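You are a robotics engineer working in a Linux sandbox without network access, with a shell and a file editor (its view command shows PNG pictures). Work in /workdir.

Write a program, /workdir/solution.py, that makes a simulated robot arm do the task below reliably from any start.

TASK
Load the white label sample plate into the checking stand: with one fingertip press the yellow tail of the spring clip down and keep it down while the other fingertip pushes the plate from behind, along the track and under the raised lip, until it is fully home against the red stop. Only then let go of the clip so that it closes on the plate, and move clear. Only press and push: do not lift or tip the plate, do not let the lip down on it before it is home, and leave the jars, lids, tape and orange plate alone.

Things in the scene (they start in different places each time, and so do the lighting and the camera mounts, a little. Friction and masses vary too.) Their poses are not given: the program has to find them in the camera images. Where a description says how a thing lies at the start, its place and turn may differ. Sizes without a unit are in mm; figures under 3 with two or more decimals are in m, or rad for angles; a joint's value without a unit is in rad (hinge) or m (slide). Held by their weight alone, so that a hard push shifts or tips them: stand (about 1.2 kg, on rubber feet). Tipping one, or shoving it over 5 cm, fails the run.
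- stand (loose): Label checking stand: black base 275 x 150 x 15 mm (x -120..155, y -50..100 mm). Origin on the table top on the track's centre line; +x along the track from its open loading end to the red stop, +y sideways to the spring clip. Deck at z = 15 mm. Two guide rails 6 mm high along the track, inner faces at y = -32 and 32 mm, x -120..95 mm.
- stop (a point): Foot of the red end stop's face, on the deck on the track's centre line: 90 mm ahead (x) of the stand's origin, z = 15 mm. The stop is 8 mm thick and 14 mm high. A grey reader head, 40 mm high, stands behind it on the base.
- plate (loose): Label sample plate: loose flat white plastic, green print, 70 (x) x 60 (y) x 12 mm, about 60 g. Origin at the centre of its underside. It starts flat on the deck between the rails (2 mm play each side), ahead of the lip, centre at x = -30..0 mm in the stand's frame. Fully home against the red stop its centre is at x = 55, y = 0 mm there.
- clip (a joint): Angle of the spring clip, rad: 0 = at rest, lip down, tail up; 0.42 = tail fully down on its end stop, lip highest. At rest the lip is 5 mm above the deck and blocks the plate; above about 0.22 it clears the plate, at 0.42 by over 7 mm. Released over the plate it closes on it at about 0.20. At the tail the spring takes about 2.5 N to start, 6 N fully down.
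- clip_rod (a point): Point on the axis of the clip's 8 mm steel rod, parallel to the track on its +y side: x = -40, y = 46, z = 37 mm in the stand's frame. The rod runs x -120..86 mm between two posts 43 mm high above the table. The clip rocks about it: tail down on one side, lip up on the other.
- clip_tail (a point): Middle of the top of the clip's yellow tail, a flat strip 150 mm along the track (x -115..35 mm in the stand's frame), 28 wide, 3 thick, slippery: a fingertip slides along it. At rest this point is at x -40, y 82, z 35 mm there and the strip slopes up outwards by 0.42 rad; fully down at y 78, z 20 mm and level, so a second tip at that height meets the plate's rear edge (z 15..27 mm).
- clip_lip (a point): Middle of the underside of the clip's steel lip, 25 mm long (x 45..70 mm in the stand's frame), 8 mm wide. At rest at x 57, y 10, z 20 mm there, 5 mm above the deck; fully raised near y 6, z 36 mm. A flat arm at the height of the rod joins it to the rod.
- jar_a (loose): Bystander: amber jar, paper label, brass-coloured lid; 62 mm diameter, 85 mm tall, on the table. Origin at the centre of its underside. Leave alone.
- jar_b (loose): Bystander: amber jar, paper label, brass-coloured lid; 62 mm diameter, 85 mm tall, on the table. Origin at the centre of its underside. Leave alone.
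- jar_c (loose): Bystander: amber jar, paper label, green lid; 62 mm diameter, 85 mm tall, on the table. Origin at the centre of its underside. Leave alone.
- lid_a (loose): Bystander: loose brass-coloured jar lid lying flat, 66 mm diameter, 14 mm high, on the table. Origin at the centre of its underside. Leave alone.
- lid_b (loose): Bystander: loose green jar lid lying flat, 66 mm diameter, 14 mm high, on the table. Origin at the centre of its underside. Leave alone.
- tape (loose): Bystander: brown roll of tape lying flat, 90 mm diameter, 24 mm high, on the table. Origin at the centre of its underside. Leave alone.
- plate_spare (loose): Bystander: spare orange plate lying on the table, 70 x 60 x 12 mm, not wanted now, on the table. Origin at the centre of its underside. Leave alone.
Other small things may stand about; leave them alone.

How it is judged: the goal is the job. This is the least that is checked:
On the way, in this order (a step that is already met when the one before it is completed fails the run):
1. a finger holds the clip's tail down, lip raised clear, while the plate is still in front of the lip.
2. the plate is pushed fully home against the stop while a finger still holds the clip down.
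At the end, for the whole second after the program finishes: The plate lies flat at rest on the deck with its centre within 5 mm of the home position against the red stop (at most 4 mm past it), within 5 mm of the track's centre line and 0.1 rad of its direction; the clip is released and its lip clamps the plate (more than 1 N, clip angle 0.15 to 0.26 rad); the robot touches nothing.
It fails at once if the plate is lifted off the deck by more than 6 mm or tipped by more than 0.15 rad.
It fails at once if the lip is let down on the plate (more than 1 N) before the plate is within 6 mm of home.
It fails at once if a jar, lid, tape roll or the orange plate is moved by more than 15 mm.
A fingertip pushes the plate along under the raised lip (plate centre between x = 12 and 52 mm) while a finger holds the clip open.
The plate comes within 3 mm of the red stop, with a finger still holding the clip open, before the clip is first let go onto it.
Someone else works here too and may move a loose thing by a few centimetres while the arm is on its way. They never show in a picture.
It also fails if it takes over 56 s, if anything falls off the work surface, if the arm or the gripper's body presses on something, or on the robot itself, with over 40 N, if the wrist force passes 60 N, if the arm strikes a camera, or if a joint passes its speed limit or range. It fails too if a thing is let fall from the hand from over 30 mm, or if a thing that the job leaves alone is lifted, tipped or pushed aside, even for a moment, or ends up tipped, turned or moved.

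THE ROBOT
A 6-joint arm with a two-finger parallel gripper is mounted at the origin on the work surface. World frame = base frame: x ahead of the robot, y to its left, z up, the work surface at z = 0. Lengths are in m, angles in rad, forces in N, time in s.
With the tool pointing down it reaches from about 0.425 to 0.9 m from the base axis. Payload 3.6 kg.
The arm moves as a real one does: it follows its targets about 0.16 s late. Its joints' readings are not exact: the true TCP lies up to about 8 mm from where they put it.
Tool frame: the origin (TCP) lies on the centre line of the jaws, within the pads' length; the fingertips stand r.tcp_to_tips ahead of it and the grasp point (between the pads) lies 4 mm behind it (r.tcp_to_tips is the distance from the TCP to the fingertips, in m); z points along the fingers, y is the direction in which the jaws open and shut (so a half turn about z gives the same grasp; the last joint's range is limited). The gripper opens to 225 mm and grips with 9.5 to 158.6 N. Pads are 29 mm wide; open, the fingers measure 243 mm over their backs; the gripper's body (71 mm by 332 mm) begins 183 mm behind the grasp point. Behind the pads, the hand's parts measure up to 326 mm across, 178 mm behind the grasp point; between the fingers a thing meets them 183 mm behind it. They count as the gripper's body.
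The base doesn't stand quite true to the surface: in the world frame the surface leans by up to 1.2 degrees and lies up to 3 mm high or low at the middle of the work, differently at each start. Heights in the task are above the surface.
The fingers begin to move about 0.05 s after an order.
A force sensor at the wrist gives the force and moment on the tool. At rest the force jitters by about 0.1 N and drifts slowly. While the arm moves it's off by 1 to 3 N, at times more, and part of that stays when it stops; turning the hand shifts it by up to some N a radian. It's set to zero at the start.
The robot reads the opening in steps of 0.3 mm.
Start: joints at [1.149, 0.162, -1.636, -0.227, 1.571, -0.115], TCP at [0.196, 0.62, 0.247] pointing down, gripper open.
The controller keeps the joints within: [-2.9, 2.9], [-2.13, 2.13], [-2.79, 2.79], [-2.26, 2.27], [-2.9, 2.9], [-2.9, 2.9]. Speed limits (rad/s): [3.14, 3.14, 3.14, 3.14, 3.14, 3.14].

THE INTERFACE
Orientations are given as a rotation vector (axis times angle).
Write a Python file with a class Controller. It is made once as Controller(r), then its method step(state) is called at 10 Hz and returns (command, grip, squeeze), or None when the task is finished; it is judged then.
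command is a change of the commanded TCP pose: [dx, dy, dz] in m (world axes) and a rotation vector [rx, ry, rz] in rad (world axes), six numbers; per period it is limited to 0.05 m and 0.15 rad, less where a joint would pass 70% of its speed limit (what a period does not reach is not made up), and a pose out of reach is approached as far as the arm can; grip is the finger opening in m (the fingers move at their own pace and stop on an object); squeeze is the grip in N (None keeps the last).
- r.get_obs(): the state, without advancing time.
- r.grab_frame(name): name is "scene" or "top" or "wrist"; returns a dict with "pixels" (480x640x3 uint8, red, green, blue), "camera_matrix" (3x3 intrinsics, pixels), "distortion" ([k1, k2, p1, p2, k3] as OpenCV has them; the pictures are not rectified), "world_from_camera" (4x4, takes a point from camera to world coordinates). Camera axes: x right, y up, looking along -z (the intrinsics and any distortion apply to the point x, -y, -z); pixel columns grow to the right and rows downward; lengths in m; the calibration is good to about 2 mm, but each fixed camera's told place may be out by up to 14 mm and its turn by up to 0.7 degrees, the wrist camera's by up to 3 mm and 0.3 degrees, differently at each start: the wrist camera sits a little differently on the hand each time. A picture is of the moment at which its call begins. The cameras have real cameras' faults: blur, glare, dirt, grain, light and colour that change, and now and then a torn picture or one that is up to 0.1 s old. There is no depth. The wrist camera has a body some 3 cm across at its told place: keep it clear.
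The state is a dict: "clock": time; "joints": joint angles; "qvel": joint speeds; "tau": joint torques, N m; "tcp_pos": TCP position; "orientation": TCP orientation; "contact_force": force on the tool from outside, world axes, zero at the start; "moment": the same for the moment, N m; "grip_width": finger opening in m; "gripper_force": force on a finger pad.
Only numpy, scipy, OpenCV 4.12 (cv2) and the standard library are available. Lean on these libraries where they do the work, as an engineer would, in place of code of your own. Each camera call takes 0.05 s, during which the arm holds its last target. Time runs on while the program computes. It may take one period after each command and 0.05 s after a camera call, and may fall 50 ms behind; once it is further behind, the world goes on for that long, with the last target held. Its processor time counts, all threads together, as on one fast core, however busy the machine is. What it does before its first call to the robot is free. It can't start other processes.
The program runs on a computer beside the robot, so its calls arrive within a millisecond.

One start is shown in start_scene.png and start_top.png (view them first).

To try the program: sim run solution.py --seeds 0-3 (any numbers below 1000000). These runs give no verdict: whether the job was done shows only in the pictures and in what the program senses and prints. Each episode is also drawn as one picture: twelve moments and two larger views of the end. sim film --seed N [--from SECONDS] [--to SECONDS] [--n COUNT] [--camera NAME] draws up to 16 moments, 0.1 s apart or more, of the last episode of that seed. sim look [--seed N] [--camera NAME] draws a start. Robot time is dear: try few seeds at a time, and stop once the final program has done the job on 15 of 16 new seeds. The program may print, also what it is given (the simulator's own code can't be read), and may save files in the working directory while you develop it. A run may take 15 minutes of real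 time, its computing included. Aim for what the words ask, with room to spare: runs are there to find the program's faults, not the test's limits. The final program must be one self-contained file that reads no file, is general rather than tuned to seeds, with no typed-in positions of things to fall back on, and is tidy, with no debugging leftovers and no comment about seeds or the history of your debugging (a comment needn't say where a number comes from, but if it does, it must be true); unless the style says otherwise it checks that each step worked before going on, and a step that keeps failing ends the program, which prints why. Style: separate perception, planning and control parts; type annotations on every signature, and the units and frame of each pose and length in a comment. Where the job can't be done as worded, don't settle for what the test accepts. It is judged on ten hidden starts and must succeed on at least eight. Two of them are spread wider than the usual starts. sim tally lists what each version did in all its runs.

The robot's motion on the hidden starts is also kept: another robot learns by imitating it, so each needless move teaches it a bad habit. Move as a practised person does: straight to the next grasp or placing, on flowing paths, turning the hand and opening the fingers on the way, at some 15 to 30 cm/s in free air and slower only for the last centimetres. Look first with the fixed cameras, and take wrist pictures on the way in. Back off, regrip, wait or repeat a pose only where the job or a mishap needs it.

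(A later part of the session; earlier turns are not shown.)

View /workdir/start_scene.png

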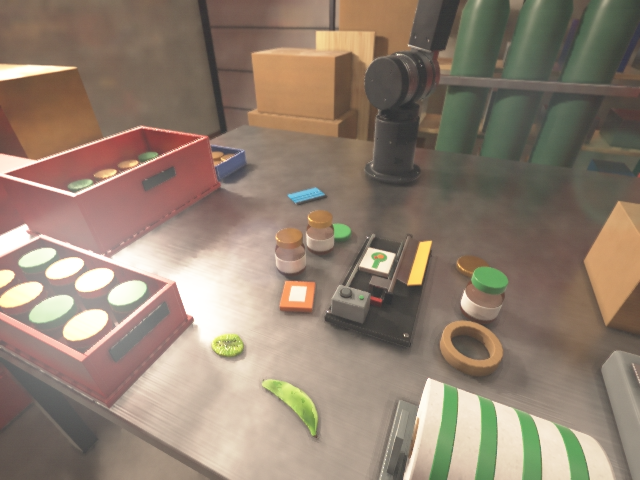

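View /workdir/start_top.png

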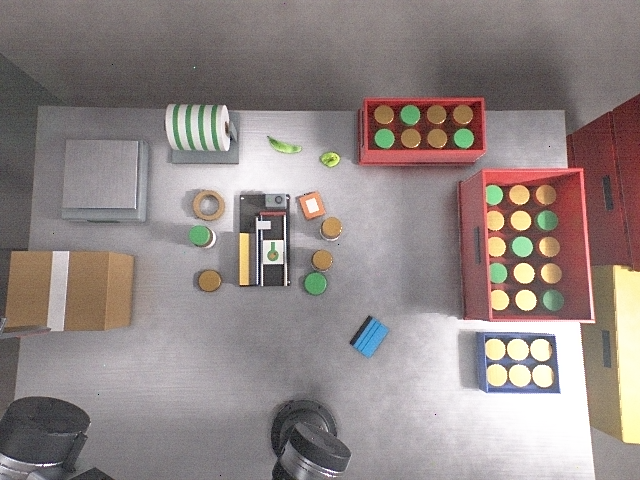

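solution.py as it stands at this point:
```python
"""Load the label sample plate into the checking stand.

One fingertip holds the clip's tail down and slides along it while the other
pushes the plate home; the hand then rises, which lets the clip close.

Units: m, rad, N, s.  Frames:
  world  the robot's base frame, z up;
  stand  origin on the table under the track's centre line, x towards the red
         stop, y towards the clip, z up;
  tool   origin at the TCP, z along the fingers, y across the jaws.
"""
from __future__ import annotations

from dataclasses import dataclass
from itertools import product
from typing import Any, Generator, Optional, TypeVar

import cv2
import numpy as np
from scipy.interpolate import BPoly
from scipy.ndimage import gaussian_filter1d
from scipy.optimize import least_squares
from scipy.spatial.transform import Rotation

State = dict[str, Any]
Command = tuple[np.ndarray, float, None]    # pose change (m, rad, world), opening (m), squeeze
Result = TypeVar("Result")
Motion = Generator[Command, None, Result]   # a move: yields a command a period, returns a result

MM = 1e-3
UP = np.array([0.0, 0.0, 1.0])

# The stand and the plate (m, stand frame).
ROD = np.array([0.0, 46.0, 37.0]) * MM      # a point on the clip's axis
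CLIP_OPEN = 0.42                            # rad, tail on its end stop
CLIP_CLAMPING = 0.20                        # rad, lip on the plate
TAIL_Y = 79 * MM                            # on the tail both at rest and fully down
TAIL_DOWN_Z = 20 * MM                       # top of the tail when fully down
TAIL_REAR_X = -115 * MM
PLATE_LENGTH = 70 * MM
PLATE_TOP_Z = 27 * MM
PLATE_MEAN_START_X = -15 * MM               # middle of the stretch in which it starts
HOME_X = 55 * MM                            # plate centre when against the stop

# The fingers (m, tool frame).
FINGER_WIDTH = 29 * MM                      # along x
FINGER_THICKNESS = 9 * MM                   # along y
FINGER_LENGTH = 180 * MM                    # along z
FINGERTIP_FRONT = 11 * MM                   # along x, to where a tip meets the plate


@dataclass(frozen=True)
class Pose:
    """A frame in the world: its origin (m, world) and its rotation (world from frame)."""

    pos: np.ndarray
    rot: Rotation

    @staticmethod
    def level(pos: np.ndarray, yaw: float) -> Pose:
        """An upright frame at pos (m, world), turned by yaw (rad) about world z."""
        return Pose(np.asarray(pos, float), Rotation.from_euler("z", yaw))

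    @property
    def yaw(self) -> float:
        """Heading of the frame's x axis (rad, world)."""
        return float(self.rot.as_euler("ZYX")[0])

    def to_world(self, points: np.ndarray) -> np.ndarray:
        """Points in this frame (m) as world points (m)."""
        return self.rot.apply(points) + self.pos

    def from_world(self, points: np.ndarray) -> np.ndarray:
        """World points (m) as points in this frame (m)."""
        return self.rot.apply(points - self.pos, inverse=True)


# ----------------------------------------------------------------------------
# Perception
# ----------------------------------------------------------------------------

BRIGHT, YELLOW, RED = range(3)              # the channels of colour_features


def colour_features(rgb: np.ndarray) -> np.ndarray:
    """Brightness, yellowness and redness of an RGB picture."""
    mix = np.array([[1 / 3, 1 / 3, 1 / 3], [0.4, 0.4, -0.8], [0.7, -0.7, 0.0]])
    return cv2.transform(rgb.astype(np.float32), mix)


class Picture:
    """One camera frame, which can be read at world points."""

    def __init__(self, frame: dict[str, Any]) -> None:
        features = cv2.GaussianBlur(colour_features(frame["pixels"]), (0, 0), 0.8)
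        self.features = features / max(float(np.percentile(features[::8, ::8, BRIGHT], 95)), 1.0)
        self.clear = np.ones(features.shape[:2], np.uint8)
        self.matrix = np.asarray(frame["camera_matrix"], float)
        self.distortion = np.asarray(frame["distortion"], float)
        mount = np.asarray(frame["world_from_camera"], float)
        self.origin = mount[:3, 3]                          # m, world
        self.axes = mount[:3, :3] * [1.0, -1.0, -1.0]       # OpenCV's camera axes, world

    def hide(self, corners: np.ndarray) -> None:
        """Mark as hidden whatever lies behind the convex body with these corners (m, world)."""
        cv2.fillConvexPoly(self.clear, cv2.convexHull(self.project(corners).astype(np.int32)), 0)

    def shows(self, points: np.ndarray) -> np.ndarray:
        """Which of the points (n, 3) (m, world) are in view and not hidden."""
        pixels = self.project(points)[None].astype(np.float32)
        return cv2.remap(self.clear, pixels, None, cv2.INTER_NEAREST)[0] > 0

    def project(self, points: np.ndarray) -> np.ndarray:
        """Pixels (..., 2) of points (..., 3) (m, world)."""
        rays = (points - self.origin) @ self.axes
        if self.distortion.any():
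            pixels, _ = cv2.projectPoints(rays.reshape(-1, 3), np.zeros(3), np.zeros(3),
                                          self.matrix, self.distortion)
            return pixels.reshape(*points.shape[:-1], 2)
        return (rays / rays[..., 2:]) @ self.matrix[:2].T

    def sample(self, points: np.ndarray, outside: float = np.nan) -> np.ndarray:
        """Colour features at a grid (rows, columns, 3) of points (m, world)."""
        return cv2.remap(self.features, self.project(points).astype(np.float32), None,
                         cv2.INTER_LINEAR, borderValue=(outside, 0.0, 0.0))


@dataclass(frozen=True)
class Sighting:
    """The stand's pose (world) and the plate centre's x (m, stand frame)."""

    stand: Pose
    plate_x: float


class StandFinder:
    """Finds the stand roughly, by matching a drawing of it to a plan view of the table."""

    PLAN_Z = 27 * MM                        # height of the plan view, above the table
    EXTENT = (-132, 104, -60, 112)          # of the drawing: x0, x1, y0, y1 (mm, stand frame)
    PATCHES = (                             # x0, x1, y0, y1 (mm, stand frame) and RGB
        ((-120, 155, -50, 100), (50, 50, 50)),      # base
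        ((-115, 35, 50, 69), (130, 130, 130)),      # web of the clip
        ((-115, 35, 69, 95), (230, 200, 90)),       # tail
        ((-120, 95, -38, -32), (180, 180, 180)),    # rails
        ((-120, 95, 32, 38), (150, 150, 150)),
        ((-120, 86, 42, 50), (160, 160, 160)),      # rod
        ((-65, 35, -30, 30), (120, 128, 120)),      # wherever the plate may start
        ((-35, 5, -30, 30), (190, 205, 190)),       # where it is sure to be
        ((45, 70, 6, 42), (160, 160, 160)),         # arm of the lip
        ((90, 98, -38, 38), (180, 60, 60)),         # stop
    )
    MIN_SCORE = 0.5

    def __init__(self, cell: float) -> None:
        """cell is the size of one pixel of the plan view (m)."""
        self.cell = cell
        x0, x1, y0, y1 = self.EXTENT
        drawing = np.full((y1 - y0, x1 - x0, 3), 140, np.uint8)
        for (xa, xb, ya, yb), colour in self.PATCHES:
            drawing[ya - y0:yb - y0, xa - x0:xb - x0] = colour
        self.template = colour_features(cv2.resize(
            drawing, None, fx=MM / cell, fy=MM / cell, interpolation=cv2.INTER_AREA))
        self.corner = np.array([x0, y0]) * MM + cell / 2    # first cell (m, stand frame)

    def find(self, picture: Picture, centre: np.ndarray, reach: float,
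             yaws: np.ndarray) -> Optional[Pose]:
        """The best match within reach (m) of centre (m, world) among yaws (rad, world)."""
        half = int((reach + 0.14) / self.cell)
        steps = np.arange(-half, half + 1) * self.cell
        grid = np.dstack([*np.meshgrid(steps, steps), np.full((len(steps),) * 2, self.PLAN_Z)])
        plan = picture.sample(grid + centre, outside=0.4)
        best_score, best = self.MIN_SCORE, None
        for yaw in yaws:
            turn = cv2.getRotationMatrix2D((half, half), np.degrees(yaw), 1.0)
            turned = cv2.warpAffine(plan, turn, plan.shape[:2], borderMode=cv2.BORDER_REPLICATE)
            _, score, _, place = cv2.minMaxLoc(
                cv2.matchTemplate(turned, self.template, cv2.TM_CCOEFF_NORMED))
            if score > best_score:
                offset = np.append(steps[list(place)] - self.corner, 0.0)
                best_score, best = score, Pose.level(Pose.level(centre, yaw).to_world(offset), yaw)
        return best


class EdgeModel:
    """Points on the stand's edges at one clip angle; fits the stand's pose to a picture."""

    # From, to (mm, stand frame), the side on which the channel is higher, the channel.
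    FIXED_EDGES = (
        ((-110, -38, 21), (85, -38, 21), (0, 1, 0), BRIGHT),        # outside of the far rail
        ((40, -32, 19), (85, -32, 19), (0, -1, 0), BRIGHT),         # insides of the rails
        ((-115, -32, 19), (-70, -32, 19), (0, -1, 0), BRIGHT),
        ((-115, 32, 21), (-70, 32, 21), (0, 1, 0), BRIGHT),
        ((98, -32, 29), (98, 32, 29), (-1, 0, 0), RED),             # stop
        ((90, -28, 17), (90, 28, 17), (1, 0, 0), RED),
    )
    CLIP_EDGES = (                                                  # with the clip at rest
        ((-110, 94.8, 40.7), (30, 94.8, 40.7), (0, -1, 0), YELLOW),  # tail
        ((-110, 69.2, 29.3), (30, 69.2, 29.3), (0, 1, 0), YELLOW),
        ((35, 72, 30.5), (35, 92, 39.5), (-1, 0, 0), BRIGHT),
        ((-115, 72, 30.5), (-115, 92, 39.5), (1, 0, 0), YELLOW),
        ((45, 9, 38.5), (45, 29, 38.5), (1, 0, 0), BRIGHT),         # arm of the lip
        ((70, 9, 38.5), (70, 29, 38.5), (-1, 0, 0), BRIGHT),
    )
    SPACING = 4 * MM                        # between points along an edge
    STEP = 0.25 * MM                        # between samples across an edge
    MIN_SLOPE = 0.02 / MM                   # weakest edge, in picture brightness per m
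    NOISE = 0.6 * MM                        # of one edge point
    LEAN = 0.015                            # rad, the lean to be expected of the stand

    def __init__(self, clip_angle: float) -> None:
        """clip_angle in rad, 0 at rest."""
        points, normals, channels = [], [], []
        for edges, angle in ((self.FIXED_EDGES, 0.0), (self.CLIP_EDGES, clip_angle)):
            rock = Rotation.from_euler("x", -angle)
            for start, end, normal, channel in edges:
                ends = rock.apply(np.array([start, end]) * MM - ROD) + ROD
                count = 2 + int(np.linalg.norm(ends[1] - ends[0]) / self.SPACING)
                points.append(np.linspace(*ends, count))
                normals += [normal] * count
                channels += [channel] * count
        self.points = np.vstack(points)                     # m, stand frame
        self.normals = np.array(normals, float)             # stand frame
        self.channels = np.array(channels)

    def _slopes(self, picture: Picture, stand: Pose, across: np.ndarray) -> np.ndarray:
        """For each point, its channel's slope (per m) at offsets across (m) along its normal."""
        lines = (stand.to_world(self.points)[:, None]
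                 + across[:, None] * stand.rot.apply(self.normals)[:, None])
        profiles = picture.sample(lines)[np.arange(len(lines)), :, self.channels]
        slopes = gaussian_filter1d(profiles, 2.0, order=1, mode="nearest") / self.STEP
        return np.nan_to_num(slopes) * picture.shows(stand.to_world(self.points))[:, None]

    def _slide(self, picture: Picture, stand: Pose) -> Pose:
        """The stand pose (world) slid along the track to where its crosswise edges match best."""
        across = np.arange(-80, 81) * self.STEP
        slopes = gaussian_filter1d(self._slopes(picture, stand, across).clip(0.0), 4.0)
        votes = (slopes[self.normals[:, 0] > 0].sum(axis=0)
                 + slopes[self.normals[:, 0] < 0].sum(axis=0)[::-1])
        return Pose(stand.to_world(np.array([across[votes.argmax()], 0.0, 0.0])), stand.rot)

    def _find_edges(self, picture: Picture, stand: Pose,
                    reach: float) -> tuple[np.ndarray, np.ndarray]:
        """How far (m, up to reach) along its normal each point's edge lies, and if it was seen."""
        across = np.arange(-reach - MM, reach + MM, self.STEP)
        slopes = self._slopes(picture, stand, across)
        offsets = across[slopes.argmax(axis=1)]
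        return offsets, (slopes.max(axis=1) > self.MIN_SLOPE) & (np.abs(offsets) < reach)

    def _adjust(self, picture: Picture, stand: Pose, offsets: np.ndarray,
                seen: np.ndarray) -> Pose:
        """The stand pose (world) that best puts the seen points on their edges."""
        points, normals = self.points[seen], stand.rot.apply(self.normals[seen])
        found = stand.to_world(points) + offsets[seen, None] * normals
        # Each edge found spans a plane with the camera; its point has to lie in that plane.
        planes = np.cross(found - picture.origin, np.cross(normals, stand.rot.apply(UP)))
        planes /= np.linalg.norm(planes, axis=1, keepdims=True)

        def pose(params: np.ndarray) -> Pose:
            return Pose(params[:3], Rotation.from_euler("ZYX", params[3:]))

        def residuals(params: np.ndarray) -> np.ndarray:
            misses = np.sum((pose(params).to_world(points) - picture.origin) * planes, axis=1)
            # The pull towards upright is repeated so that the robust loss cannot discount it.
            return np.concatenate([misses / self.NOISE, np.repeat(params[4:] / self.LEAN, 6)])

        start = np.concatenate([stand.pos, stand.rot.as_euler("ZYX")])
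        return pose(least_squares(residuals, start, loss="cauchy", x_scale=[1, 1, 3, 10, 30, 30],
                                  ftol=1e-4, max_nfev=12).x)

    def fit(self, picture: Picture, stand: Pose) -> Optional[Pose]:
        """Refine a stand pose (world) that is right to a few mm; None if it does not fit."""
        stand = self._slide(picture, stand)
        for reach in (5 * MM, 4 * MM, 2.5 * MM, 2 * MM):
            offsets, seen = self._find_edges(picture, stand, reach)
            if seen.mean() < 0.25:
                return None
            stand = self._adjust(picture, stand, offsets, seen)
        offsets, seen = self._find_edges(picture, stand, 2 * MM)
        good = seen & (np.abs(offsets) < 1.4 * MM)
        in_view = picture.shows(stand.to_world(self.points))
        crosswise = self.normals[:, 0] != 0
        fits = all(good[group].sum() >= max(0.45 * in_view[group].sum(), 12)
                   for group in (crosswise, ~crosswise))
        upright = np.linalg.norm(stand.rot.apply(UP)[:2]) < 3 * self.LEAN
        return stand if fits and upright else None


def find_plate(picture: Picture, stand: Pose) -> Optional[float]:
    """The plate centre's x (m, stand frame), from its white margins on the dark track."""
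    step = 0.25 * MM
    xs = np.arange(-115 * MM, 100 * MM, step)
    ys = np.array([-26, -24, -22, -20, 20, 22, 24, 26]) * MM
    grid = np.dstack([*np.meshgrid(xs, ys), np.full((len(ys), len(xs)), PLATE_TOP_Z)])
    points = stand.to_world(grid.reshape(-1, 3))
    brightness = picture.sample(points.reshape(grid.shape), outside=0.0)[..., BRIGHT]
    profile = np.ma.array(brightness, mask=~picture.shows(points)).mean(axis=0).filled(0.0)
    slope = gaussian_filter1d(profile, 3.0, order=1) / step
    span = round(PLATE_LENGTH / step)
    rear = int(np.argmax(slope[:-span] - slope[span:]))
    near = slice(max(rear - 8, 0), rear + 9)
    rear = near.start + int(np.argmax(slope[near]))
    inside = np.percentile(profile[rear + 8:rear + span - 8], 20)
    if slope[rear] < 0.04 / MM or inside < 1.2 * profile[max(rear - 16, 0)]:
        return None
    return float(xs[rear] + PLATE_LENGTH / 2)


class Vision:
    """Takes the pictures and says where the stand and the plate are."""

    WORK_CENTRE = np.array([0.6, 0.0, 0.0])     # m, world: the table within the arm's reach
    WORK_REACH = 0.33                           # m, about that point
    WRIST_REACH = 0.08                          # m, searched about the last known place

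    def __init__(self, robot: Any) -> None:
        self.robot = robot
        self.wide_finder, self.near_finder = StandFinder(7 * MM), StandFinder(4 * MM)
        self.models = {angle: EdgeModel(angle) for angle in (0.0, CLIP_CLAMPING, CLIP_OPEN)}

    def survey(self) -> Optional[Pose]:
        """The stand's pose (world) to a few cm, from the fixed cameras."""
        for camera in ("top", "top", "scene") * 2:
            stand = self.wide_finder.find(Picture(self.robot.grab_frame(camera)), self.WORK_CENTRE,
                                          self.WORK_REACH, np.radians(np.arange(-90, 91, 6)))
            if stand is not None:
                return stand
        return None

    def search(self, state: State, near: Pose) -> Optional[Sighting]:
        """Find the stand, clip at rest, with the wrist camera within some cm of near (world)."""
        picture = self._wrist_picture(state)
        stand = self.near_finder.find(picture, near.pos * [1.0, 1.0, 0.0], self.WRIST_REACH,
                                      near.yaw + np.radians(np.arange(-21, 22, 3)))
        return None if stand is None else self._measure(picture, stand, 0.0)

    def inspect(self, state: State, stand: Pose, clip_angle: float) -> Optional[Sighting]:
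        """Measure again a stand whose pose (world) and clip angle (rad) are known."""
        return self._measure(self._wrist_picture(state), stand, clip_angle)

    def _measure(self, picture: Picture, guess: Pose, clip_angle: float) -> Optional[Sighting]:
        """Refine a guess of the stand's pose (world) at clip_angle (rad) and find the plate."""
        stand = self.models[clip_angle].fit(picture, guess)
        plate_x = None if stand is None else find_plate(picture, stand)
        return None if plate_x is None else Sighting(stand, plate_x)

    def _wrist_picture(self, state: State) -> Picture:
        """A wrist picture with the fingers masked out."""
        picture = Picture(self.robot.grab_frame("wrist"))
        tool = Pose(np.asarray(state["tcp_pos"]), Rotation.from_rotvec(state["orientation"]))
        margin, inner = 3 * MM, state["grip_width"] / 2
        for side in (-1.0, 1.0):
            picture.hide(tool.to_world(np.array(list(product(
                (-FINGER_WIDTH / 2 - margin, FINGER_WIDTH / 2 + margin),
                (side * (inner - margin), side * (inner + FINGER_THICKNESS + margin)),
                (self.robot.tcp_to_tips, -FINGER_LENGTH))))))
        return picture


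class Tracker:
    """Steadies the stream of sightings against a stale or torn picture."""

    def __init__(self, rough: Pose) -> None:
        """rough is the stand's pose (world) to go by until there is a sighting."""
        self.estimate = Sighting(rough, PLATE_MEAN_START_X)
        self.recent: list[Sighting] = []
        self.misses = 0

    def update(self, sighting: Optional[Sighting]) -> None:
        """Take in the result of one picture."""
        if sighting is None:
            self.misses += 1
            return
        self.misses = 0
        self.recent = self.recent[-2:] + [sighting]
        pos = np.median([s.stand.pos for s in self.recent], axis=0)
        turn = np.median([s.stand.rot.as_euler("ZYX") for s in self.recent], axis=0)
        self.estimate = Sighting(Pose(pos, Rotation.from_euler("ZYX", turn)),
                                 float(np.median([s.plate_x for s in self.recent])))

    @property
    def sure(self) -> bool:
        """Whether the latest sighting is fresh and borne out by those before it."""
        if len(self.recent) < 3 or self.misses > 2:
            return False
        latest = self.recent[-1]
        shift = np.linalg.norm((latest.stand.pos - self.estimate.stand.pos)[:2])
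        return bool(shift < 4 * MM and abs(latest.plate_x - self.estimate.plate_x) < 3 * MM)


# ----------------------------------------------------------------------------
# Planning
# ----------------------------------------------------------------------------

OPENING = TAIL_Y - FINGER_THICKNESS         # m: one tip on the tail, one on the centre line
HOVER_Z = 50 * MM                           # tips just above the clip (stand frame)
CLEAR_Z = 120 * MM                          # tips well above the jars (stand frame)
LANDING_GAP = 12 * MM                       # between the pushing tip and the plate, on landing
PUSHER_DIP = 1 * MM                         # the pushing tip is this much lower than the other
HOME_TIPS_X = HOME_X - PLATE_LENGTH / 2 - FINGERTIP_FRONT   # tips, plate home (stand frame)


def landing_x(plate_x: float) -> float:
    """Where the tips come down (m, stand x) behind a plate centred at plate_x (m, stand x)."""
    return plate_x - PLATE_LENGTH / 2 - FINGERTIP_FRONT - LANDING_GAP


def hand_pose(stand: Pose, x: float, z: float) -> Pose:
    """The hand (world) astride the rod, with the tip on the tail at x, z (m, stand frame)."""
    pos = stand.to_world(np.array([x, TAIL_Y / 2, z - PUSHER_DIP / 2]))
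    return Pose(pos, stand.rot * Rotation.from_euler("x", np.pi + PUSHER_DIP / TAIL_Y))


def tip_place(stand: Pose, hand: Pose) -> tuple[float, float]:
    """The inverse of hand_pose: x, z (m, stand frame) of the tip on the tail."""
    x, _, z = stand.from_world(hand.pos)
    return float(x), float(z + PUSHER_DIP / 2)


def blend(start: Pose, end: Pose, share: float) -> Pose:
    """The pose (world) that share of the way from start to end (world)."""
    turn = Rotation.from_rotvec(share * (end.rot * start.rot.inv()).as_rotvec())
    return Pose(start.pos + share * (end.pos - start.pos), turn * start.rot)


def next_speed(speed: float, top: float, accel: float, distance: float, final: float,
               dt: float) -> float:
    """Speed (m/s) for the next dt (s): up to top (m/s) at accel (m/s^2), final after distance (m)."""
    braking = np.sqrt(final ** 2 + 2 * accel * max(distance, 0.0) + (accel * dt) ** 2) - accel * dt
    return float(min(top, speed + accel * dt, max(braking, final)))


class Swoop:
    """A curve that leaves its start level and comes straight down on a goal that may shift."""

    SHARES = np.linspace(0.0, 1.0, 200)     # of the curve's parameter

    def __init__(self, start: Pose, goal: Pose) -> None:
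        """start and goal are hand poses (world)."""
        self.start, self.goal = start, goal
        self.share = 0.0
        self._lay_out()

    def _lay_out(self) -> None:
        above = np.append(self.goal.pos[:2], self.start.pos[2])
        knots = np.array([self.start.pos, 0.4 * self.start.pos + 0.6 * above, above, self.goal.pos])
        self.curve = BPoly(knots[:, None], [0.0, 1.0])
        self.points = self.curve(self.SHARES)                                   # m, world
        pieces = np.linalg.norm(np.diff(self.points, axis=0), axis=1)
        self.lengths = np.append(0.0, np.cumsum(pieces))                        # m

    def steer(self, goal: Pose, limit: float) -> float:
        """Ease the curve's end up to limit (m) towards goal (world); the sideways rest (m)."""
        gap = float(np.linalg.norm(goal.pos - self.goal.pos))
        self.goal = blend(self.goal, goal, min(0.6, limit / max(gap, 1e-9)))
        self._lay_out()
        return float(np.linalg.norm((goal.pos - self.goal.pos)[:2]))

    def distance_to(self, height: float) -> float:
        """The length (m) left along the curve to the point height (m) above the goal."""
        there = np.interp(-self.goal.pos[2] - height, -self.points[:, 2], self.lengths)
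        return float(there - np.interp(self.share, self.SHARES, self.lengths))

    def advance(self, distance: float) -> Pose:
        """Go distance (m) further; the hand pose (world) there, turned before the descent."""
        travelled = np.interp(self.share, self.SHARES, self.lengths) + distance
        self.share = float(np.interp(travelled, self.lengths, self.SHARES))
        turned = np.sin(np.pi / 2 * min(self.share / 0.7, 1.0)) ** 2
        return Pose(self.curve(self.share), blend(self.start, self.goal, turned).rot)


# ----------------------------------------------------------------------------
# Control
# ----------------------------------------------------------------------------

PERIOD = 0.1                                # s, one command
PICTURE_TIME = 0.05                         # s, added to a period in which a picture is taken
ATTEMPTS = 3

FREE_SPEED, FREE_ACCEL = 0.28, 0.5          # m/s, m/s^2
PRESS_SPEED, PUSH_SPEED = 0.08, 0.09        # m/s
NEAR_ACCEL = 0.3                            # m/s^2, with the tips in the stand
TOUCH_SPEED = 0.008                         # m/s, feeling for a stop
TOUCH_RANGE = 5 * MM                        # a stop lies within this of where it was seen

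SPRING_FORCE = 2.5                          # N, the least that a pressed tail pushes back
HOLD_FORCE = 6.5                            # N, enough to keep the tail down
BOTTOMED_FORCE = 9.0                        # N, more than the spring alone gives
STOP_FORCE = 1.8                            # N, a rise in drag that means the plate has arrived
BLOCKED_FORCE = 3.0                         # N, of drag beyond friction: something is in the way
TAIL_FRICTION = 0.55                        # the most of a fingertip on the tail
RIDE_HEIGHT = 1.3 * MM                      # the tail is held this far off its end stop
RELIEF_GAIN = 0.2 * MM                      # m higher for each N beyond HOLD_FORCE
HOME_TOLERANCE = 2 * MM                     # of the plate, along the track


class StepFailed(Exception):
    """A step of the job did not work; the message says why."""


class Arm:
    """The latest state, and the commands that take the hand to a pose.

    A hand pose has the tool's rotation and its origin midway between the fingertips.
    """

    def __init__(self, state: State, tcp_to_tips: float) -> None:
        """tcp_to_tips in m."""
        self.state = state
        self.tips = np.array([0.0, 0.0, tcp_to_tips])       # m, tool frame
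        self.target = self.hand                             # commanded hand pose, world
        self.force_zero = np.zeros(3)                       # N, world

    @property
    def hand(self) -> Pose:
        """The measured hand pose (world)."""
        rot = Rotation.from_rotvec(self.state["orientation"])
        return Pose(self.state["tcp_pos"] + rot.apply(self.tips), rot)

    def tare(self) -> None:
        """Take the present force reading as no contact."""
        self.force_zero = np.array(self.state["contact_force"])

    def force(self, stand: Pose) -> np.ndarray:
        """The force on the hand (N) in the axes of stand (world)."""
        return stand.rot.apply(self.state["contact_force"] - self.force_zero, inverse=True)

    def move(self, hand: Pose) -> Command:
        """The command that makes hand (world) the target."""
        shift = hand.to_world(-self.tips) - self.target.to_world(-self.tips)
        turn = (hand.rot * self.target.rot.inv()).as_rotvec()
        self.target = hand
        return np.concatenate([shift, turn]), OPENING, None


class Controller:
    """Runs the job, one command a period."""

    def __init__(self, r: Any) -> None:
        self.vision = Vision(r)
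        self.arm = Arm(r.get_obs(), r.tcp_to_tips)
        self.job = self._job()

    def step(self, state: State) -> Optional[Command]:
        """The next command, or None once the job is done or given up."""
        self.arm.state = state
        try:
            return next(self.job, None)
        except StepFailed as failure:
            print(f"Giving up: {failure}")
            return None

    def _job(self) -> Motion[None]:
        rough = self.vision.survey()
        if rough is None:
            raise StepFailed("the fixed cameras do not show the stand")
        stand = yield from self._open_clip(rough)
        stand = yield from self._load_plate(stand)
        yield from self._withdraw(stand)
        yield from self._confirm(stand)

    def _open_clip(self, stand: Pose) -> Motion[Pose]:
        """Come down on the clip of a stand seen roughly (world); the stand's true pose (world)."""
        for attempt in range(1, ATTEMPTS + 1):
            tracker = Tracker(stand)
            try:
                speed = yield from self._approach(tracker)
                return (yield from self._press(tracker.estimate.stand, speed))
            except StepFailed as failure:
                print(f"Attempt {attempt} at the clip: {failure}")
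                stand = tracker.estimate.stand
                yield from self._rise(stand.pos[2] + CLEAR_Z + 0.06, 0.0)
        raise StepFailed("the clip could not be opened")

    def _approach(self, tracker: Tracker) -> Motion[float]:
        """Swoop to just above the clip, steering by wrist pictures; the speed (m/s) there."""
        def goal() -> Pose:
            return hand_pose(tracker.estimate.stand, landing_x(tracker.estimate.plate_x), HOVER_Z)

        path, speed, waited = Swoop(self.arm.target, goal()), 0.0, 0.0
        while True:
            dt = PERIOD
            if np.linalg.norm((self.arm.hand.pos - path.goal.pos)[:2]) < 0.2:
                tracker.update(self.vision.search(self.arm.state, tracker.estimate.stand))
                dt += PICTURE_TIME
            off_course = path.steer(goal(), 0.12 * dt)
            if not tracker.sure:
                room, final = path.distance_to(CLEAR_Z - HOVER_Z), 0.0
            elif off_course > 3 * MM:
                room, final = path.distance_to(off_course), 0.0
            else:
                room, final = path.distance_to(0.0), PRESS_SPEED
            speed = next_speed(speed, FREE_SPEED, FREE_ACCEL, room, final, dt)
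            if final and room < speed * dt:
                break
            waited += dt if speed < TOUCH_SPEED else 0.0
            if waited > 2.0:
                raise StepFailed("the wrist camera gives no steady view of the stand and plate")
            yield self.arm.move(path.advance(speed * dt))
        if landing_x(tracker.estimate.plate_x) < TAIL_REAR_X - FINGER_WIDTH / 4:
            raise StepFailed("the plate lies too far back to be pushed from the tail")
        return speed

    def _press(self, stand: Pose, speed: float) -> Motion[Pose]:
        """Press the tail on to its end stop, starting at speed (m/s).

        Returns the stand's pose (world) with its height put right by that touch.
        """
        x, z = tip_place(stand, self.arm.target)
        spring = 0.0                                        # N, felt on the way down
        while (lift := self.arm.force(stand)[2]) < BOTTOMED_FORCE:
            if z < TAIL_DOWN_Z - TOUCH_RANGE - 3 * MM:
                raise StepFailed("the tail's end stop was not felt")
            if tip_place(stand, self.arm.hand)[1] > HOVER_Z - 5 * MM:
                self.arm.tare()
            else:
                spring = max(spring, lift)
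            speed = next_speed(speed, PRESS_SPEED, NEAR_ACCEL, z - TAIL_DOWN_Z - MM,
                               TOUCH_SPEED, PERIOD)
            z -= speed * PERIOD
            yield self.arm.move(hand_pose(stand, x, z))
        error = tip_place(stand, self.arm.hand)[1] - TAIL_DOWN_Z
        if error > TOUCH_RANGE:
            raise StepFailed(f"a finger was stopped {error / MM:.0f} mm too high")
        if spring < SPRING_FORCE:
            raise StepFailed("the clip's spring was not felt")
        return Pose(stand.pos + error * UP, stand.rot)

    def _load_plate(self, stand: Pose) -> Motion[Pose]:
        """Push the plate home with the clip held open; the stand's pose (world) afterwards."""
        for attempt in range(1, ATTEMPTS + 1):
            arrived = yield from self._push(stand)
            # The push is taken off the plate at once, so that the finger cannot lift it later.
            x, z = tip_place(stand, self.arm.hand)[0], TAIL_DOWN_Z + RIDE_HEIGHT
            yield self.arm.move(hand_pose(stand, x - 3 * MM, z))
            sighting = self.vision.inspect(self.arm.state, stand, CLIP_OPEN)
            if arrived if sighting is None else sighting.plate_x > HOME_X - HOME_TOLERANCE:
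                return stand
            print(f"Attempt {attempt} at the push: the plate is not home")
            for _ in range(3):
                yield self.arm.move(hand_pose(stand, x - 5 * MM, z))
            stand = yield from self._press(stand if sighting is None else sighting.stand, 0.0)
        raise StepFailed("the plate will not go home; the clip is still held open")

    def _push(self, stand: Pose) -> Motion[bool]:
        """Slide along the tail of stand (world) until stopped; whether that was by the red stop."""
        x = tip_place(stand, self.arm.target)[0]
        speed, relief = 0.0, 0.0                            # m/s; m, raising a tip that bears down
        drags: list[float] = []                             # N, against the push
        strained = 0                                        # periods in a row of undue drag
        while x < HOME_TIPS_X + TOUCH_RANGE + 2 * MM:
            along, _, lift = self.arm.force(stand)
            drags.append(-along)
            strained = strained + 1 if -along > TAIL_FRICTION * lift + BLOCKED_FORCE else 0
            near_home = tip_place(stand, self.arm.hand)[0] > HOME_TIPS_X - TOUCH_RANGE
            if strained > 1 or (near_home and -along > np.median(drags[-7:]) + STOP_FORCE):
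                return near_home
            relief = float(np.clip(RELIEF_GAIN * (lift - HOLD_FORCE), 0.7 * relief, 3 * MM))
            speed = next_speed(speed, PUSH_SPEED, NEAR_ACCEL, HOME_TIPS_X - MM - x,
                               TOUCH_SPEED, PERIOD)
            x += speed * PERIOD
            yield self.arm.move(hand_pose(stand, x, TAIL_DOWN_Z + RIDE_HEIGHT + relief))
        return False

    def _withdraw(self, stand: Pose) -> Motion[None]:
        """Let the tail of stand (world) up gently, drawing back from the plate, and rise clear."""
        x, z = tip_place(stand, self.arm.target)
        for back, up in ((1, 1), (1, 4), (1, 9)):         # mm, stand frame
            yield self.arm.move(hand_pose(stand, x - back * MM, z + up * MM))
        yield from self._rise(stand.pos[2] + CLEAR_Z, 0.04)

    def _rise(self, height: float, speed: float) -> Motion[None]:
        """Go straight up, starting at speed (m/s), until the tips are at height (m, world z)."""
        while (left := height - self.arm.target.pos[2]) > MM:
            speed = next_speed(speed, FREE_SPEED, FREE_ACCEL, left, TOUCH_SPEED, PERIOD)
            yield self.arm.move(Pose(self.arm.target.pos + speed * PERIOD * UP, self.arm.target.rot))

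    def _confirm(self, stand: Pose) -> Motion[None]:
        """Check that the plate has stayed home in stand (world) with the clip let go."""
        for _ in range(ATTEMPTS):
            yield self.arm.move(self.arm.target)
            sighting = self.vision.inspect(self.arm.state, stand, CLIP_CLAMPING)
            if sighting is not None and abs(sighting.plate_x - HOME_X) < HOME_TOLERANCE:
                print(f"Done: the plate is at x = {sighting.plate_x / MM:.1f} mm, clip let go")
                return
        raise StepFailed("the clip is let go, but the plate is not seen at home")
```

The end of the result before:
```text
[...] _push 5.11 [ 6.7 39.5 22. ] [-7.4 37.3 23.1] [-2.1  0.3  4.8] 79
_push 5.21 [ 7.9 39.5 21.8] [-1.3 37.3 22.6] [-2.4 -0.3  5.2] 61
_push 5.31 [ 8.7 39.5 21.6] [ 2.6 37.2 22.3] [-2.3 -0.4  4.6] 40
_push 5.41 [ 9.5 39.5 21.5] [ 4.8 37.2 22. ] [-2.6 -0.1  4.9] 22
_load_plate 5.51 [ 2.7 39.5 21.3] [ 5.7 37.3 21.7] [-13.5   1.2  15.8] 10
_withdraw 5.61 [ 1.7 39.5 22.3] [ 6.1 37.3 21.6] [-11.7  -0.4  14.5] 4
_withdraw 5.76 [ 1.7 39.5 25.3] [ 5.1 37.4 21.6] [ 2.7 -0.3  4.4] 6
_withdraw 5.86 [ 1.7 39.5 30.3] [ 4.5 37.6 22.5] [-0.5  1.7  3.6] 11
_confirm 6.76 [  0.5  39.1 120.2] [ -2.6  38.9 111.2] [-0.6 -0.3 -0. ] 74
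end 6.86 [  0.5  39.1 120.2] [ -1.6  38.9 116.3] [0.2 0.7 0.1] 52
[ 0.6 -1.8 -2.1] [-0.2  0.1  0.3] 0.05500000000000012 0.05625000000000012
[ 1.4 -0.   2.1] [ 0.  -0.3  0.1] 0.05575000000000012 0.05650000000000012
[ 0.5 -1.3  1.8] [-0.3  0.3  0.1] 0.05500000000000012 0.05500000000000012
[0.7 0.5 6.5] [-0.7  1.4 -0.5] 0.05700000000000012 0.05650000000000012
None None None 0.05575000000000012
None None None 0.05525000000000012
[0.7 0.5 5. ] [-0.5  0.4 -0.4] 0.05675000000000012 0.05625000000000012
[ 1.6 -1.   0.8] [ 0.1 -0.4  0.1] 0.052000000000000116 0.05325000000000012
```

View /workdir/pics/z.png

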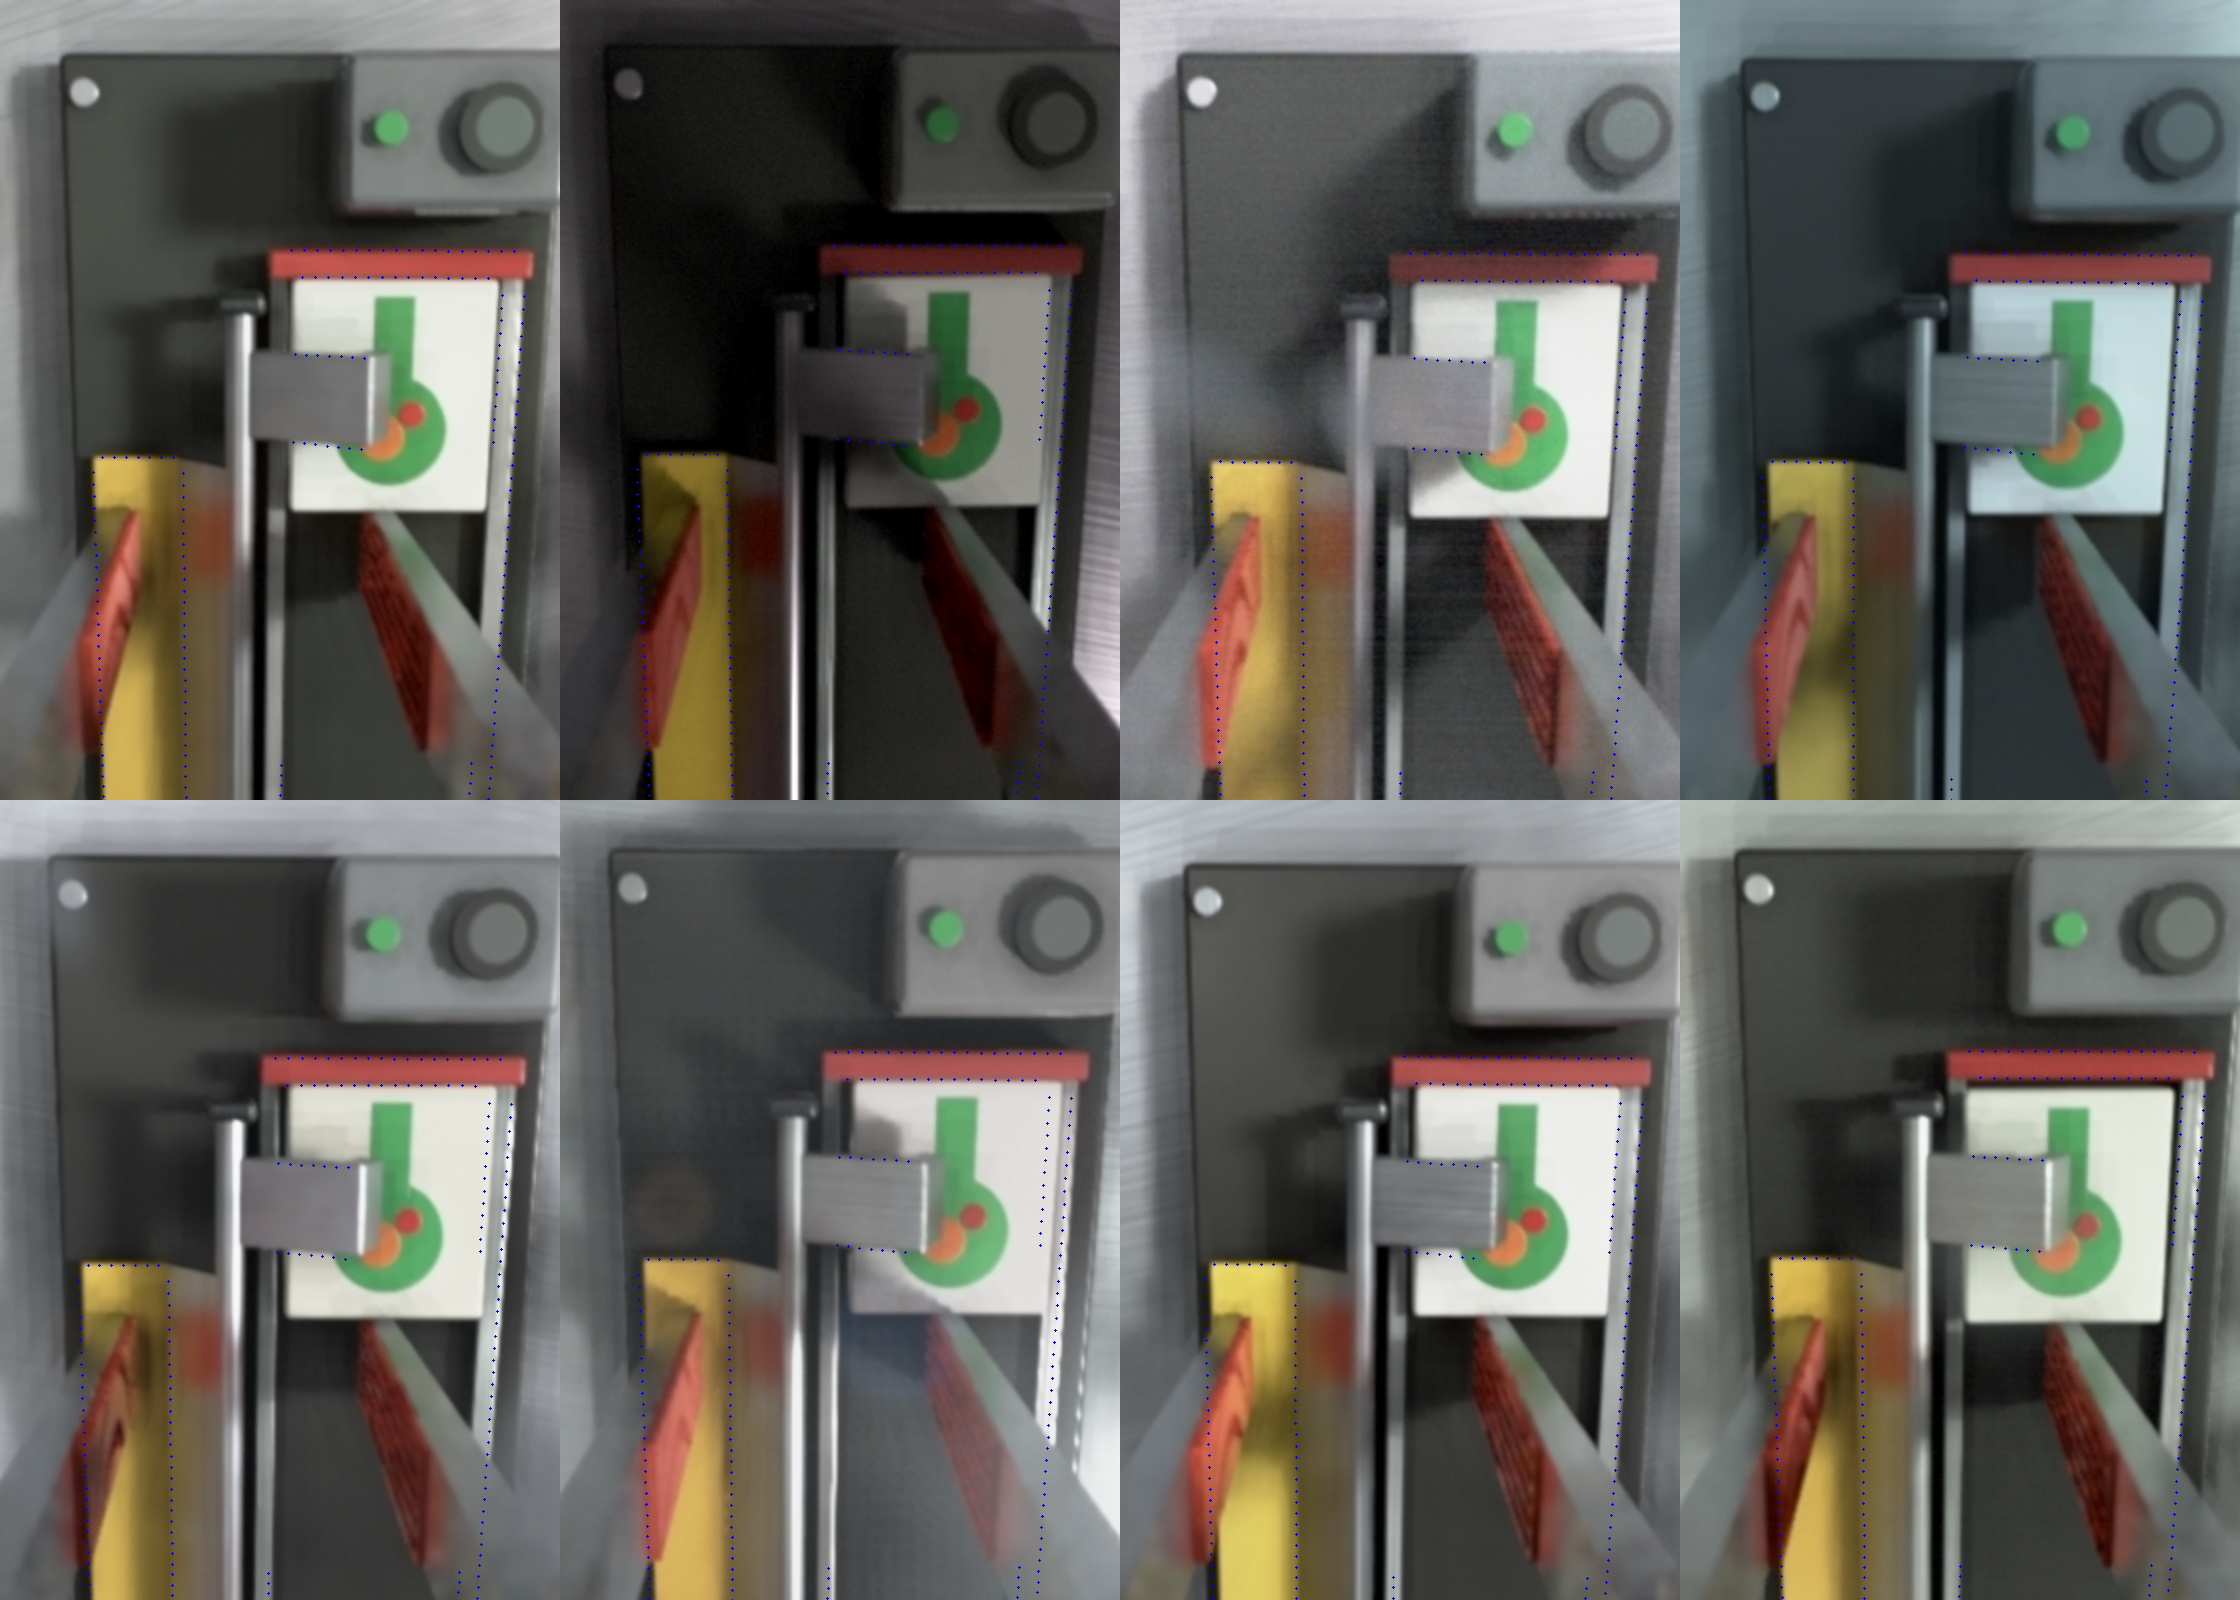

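```bash
cd /workdir; python3 - <<'E'
s=open('solution.py').read()
def rep(a,b):
    global s
    assert s.count(a)==1,a
    s=s.replace(a,b)
def between(a,b,new):
    global s
    i=s.index(a);j=s.index(b,i);s=s[:i]+new+s[j:]
between("ROD = ","TAIL_Y =","")
rep("HOME_X = 55 * MM ","STOP_X = 90 * MM                            # face of the red stop\nSTOP_THICKNESS = 8 * MM\nHOME_X = 55 * MM ")
rep("FINGERTIP_FRONT = 11","FINGERTIP_FRONT = 12")
rep("LANDING_GAP = 12","LANDING_GAP = 11")
rep("Points on the stand's edges at one clip angle;","Points on the stand's edges, clip at rest;")
rep("FIXED_EDGES = (","EDGES = (")
rep("""    )
    CLIP_EDGES = (                                                  # with the clip at rest
""","")
rep("(0, -1, 0), YELLOW),  # tail","(0, -1, 0), YELLOW),  # tail")
between("    def __init__(self, clip_angle","        self.points = np.vstack",'''    def __init__(self) -> None:
        points, normals, channels = [], [], []
        for start, end, normal, channel in self.EDGES:
            ends = np.array([start, end]) * MM
            count = 2 + int(np.linalg.norm(ends[1] - ends[0]) / self.SPACING)
            points.append(np.linspace(*ends, count))
            normals += [normal] * count
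            channels += [channel] * count
''')
between("def find_plate(","class Vision:",'''class TrackProfile:
    """The colours along the track, in the lanes where the plate has its white margins."""

    STEP = 0.25 * MM
    XS = np.arange(-115 * MM, 140 * MM, STEP)                       # m, stand frame
    LANES = np.array([-26, -24, -22, -20, 20, 22, 24, 26]) * MM     # y, m, stand frame

    def __init__(self, picture: Picture, stand: Pose) -> None:
        """stand is the stand's pose (world)."""
        xs, ys = np.meshgrid(self.XS, self.LANES)
        grid = np.dstack([xs, ys, np.full_like(xs, PLATE_TOP_Z)])
        points = stand.to_world(grid.reshape(-1, 3))
        shown = picture.shows(points).reshape(*xs.shape, 1)
        colours = picture.sample(points.reshape(grid.shape), outside=0.0)
        self.colours = (colours * shown).sum(axis=0) / np.maximum(shown.sum(axis=0), 1)
        self.slopes = gaussian_filter1d(self.colours, 3.0, axis=0, order=1) / self.STEP

    def band(self, channel: int, length: float, min_slope: float) -> Optional[tuple[float, float]]:
        """Rear and front (m, stand x) of the band, about length (m) long, high in channel.

        Both ends have to be steeper than min_slope (picture brightness per m).
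        """
        slope, span, play = self.slopes[:, channel], round(length / self.STEP), 8
        start = int(np.argmax(np.minimum(slope[:-span], -slope[span:])[play:-play]))
        rear = start + int(np.argmax(slope[start:start + 2 * play]))
        front = start + span + int(np.argmin(slope[start + span:start + span + 2 * play]))
        if min(slope[rear], -slope[front]) < min_slope:
            return None
        return float(self.XS[rear]), float(self.XS[front])

    def plate(self) -> Optional[tuple[float, float]]:
        """Rear and front (m, stand x) of the white plate."""
        return self.band(BRIGHT, PLATE_LENGTH, 0.03 / MM)

    def stop(self) -> Optional[tuple[float, float]]:
        """Rear and front (m, stand x) of the red stop."""
        return self.band(RED, STOP_THICKNESS, 0.01 / MM)


''')
rep("        self.models = {angle: EdgeModel(angle) for angle in (0.0, CLIP_CLAMPING, CLIP_OPEN)}\n","        self.model = EdgeModel()\n")
between("        return None if stand is None else self._measure","    def _wrist_picture",'''        stand = None if stand is None else self.model.fit(picture, stand)
        plate = None if stand is None else TrackProfile(picture, stand).plate()
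        return None if plate is None else Sighting(stand, float(np.mean(plate)))

    def inspect(self, state: State, stand: Pose) -> Optional[Sighting]:
        """Measure the plate against the red stop of a stand (world), whatever the clip's angle."""
        profile = TrackProfile(self._wrist_picture(state), stand)
        plate, stop = profile.plate(), profile.stop()
        if plate is None or stop is None:
            return None
        face = float(np.mean(stop)) - STOP_THICKNESS / 2
        origin = stand.to_world(np.array([face - STOP_X, 0.0, 0.0]))
        return Sighting(Pose(origin, stand.rot), HOME_X - (face - plate[1]))

''')
rep('''    plate_x: float

''','''    plate_x: float

    @property
    def plate_home(self) -> bool:
        """Whether the plate is against the stop, as nearly as a picture can tell."""
        return abs(self.plate_x - HOME_X) < 1.5 * MM

''')
between("HOME_TOLERANCE =","\n\nclass StepFailed","")
rep("TAIL_DOWN_Z - TOUCH_RANGE - 3 * MM","TAIL_DOWN_Z - 2 * TOUCH_RANGE")
rep("z - TAIL_DOWN_Z - MM,\n                               TOUCH_SPEED, PERIOD)","z - TAIL_DOWN_Z, TOUCH_SPEED, PERIOD)")
rep("PRESS_SPEED, PUSH_SPEED = 0.08, 0.09        # m/s\nNEAR_ACCEL = 0.3                            # m/s^2, with the tips in the stand","NEAR_SPEED, NEAR_ACCEL = 0.08, 0.3          # m/s, m/s^2, with the tips in the stand")
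s=s.replace("PRESS_SPEED","NEAR_SPEED")
rep("RIDE_HEIGHT = 1.3","RIDE_HEIGHT = 1.2")
rep("RELIEF_GAIN = 0.2 * MM                      # m higher for each N beyond HOLD_FORCE\n","RELIEF_GAIN = 0.15 * MM                     # m higher for each N beyond HOLD_FORCE\nMAX_RELIEF = 2.7 * MM\n")
rep("HOLD_FORCE = 6.5                            # N, enough to keep the tail down","HOLD_FORCE = 7.0                            # N, enough to keep the tail down")
between("    def _load_plate(","    def _rise(",'''    def _load_plate(self, stand: Pose) -> Motion[Pose]:
        """Push the plate home with the clip held open; the stand's pose (world) afterwards."""
        for attempt in range(1, ATTEMPTS + 1):
            if (yield from self._push(stand)):
                return stand
            x, z = tip_place(stand, self.arm.hand)[0], tip_place(stand, self.arm.target)[1]
            for _ in range(4):
                yield self.arm.move(hand_pose(stand, x - 5 * MM, z))
            sighting = self.vision.inspect(self.arm.state, stand)
            if sighting is not None:
                stand = sighting.stand
                if sighting.plate_home:
                    return stand
            print(f"Attempt {attempt} at the push: the plate is not home")
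        raise StepFailed("the plate will not go home; the clip is still held open")

    def _push(self, stand: Pose) -> Motion[bool]:
        """Slide along the tail of stand (world), pushing the plate; whether it came home."""
        x = tip_place(stand, self.arm.target)[0]
        floor, relief = TAIL_DOWN_Z, 0.0    # m, stand z: the end stop as last felt; extra lift
        speed = 0.0
        drags: list[float] = []             # N, against the push
        strained = 0                        # periods in a row of undue drag
        while x < HOME_TIPS_X + 2 * TOUCH_RANGE and strained < 3:
            along, _, lift = self.arm.force(stand)
            tip_x, tip_z = tip_place(stand, self.arm.hand)
            drags.append(-along)
            strained = strained + 1 if -along > TAIL_FRICTION * lift + BLOCKED_FORCE else 0
            if tip_x > HOME_TIPS_X - TOUCH_RANGE and -along > np.median(drags[-7:]) + STOP_FORCE:
                # The tail meeting its end stop drags too, so a picture has to bear this out.
                sighting = self.vision.inspect(self.arm.state, stand)
                if strained if sighting is None else sighting.plate_home:
                    return True
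            if lift > BOTTOMED_FORCE:
                floor = max(floor, tip_z)
            relief = float(np.clip(RELIEF_GAIN * (lift - HOLD_FORCE), relief / 2, MAX_RELIEF))
            speed = next_speed(speed, NEAR_SPEED, NEAR_ACCEL, HOME_TIPS_X - x, TOUCH_SPEED, PERIOD)
            x += speed * PERIOD
            yield self.arm.move(hand_pose(stand, x, floor + RIDE_HEIGHT + relief))
        return False

    def _withdraw(self, stand: Pose) -> Motion[None]:
        """Let the tail of stand (world) up gently and rise clear.

        The finger leaves the plate first, so that it cannot lift it.
        """
        x, z = tip_place(stand, self.arm.hand)[0], tip_place(stand, self.arm.target)[1]
        for back, up in ((3, 0), (4, 1), (4, 4), (4, 9)):   # mm, stand frame
            yield self.arm.move(hand_pose(stand, x - back * MM, z + up * MM))
        yield from self._rise(stand.pos[2] + CLEAR_Z, 0.05)

''')
rep("stand, CLIP_CLAMPING)","stand)")
rep("abs(sighting.plate_x - HOME_X) < HOME_TOLERANCE","sighting.plate_home")
open('solution.py','w').write(s)
E
cat > dev/replay2.py <<'E'
import sys,pickle;sys.path.insert(0,'.')
from solution import *
class R:
    tcp_to_tips=.008
    def grab_frame(s,n): return s.f
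r=R();V=Vision(r)
for fn in sys.argv[1:]:
    L=pickle.load(open(fn,'rb'));W=[f for f in L['frames'] if f[0]=='wrist'];out=[]
    for (n,f,st),(nm,t,g,a,x) in zip(W,L['sight']):
        r.f=f;g=Pose(*g);y=getattr(V,nm)(st,g);o=y and '%.1f'%(y.plate_x*1e3)
        if nm=='inspect':
            T=TrackProfile(V._wrist_picture(st),g);p,q=T.plate(),T.stop();ix=lambda x:int(round((x-T.XS[0])/T.STEP))
            o=(o,p and round(-T.slopes[ix(p[1]),0]*MM,3),q and round(T.slopes[ix(q[0]),2]*MM,3))
        out.append(o)
    print(*out)
E
python3 dev/replay2.py data/r_*
```

```text
-20.2 None -20.0 None -20.1 -20.0 -20.1 -20.2 ('54.2', np.float64(0.175), np.float64(0.082)) ('54.0', np.float64(0.104), np.float64(0.063))
-5.2 -5.5 -5.2 -5.4 -6.1 -5.2 -5.1 -5.0 -5.4 ('54.9', np.float64(0.161), np.float64(0.094)) ('54.9', np.float64(0.159), np.float64(0.073))
-20.2 None -20.0 None -20.1 -20.1 -20.2 -20.2 ('54.0', np.float64(0.16), np.float64(0.084)) ('54.1', np.float64(0.122), np.float64(0.07))
-12.0 -12.1 -12.0 -11.9 -11.7 -12.0 -11.5 -11.4 ('54.6', np.float64(0.174), np.float64(0.083)) ('54.4', np.float64(0.163), np.float64(0.069))
-26.1 -26.4 -26.6 -26.7 -27.0 -26.9 -27.0 -26.5 ('52.8', np.float64(0.289), np.float64(0.084)) ('52.9', np.float64(0.217), np.float64(0.062))
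-22.2 -25.4 -21.4 -21.9 -22.1 -22.2 -22.4 -22.5 ('54.0', np.float64(0.18), np.float64(0.074)) ('54.2', np.float64(0.151), np.float64(0.056))
None None -11.4 -11.4 -11.2 -11.7 -11.4 -11.7 ('54.4', np.float64(0.206), np.float64(0.097)) ('54.5', np.float64(0.174), np.float64(0.08))
0.4 0.1 -0.5 -0.5 -0.1 -0.5 -0.4 -0.2 ('54.2', np.float64(0.189), np.float64(0.053)) ('54.4', np.float64(0.169), np.float64(0.041))
None -17.5 -17.1 -17.0 -17.6 -17.6 -17.4 -17.9 ('54.5', np.float64(0.198), np.float64(0.088)) ('54.4', np.float64(0.171), np.float64(0.066))
-5.9 -6.6 -5.6 -6.0 -5.9 -6.0 -6.0 ('54.4', np.float64(0.146), np.float64(0.072)) ('54.5', np.float64(0.134), np.float64(0.054))
-3.0 -3.5 -3.2 -3.4 -3.4 -3.6 -3.6 -3.6 ('54.5', np.float64(0.186), np.float64(0.088)) ('54.6', np.float64(0.154), np.float64(0.066))
-13.7 -14.4 None -14.4 -14.2 -14.7 -14.7 -15.0 ('54.6', np.float64(0.193), np.float64(0.079)) ('54.1', np.float64(0.179), np.float64(0.057))
-24.6 -24.9 -24.9 -25.1 -24.2 -24.9 -24.5 -24.0 ('52.4', np.float64(0.279), np.float64(0.081))
```

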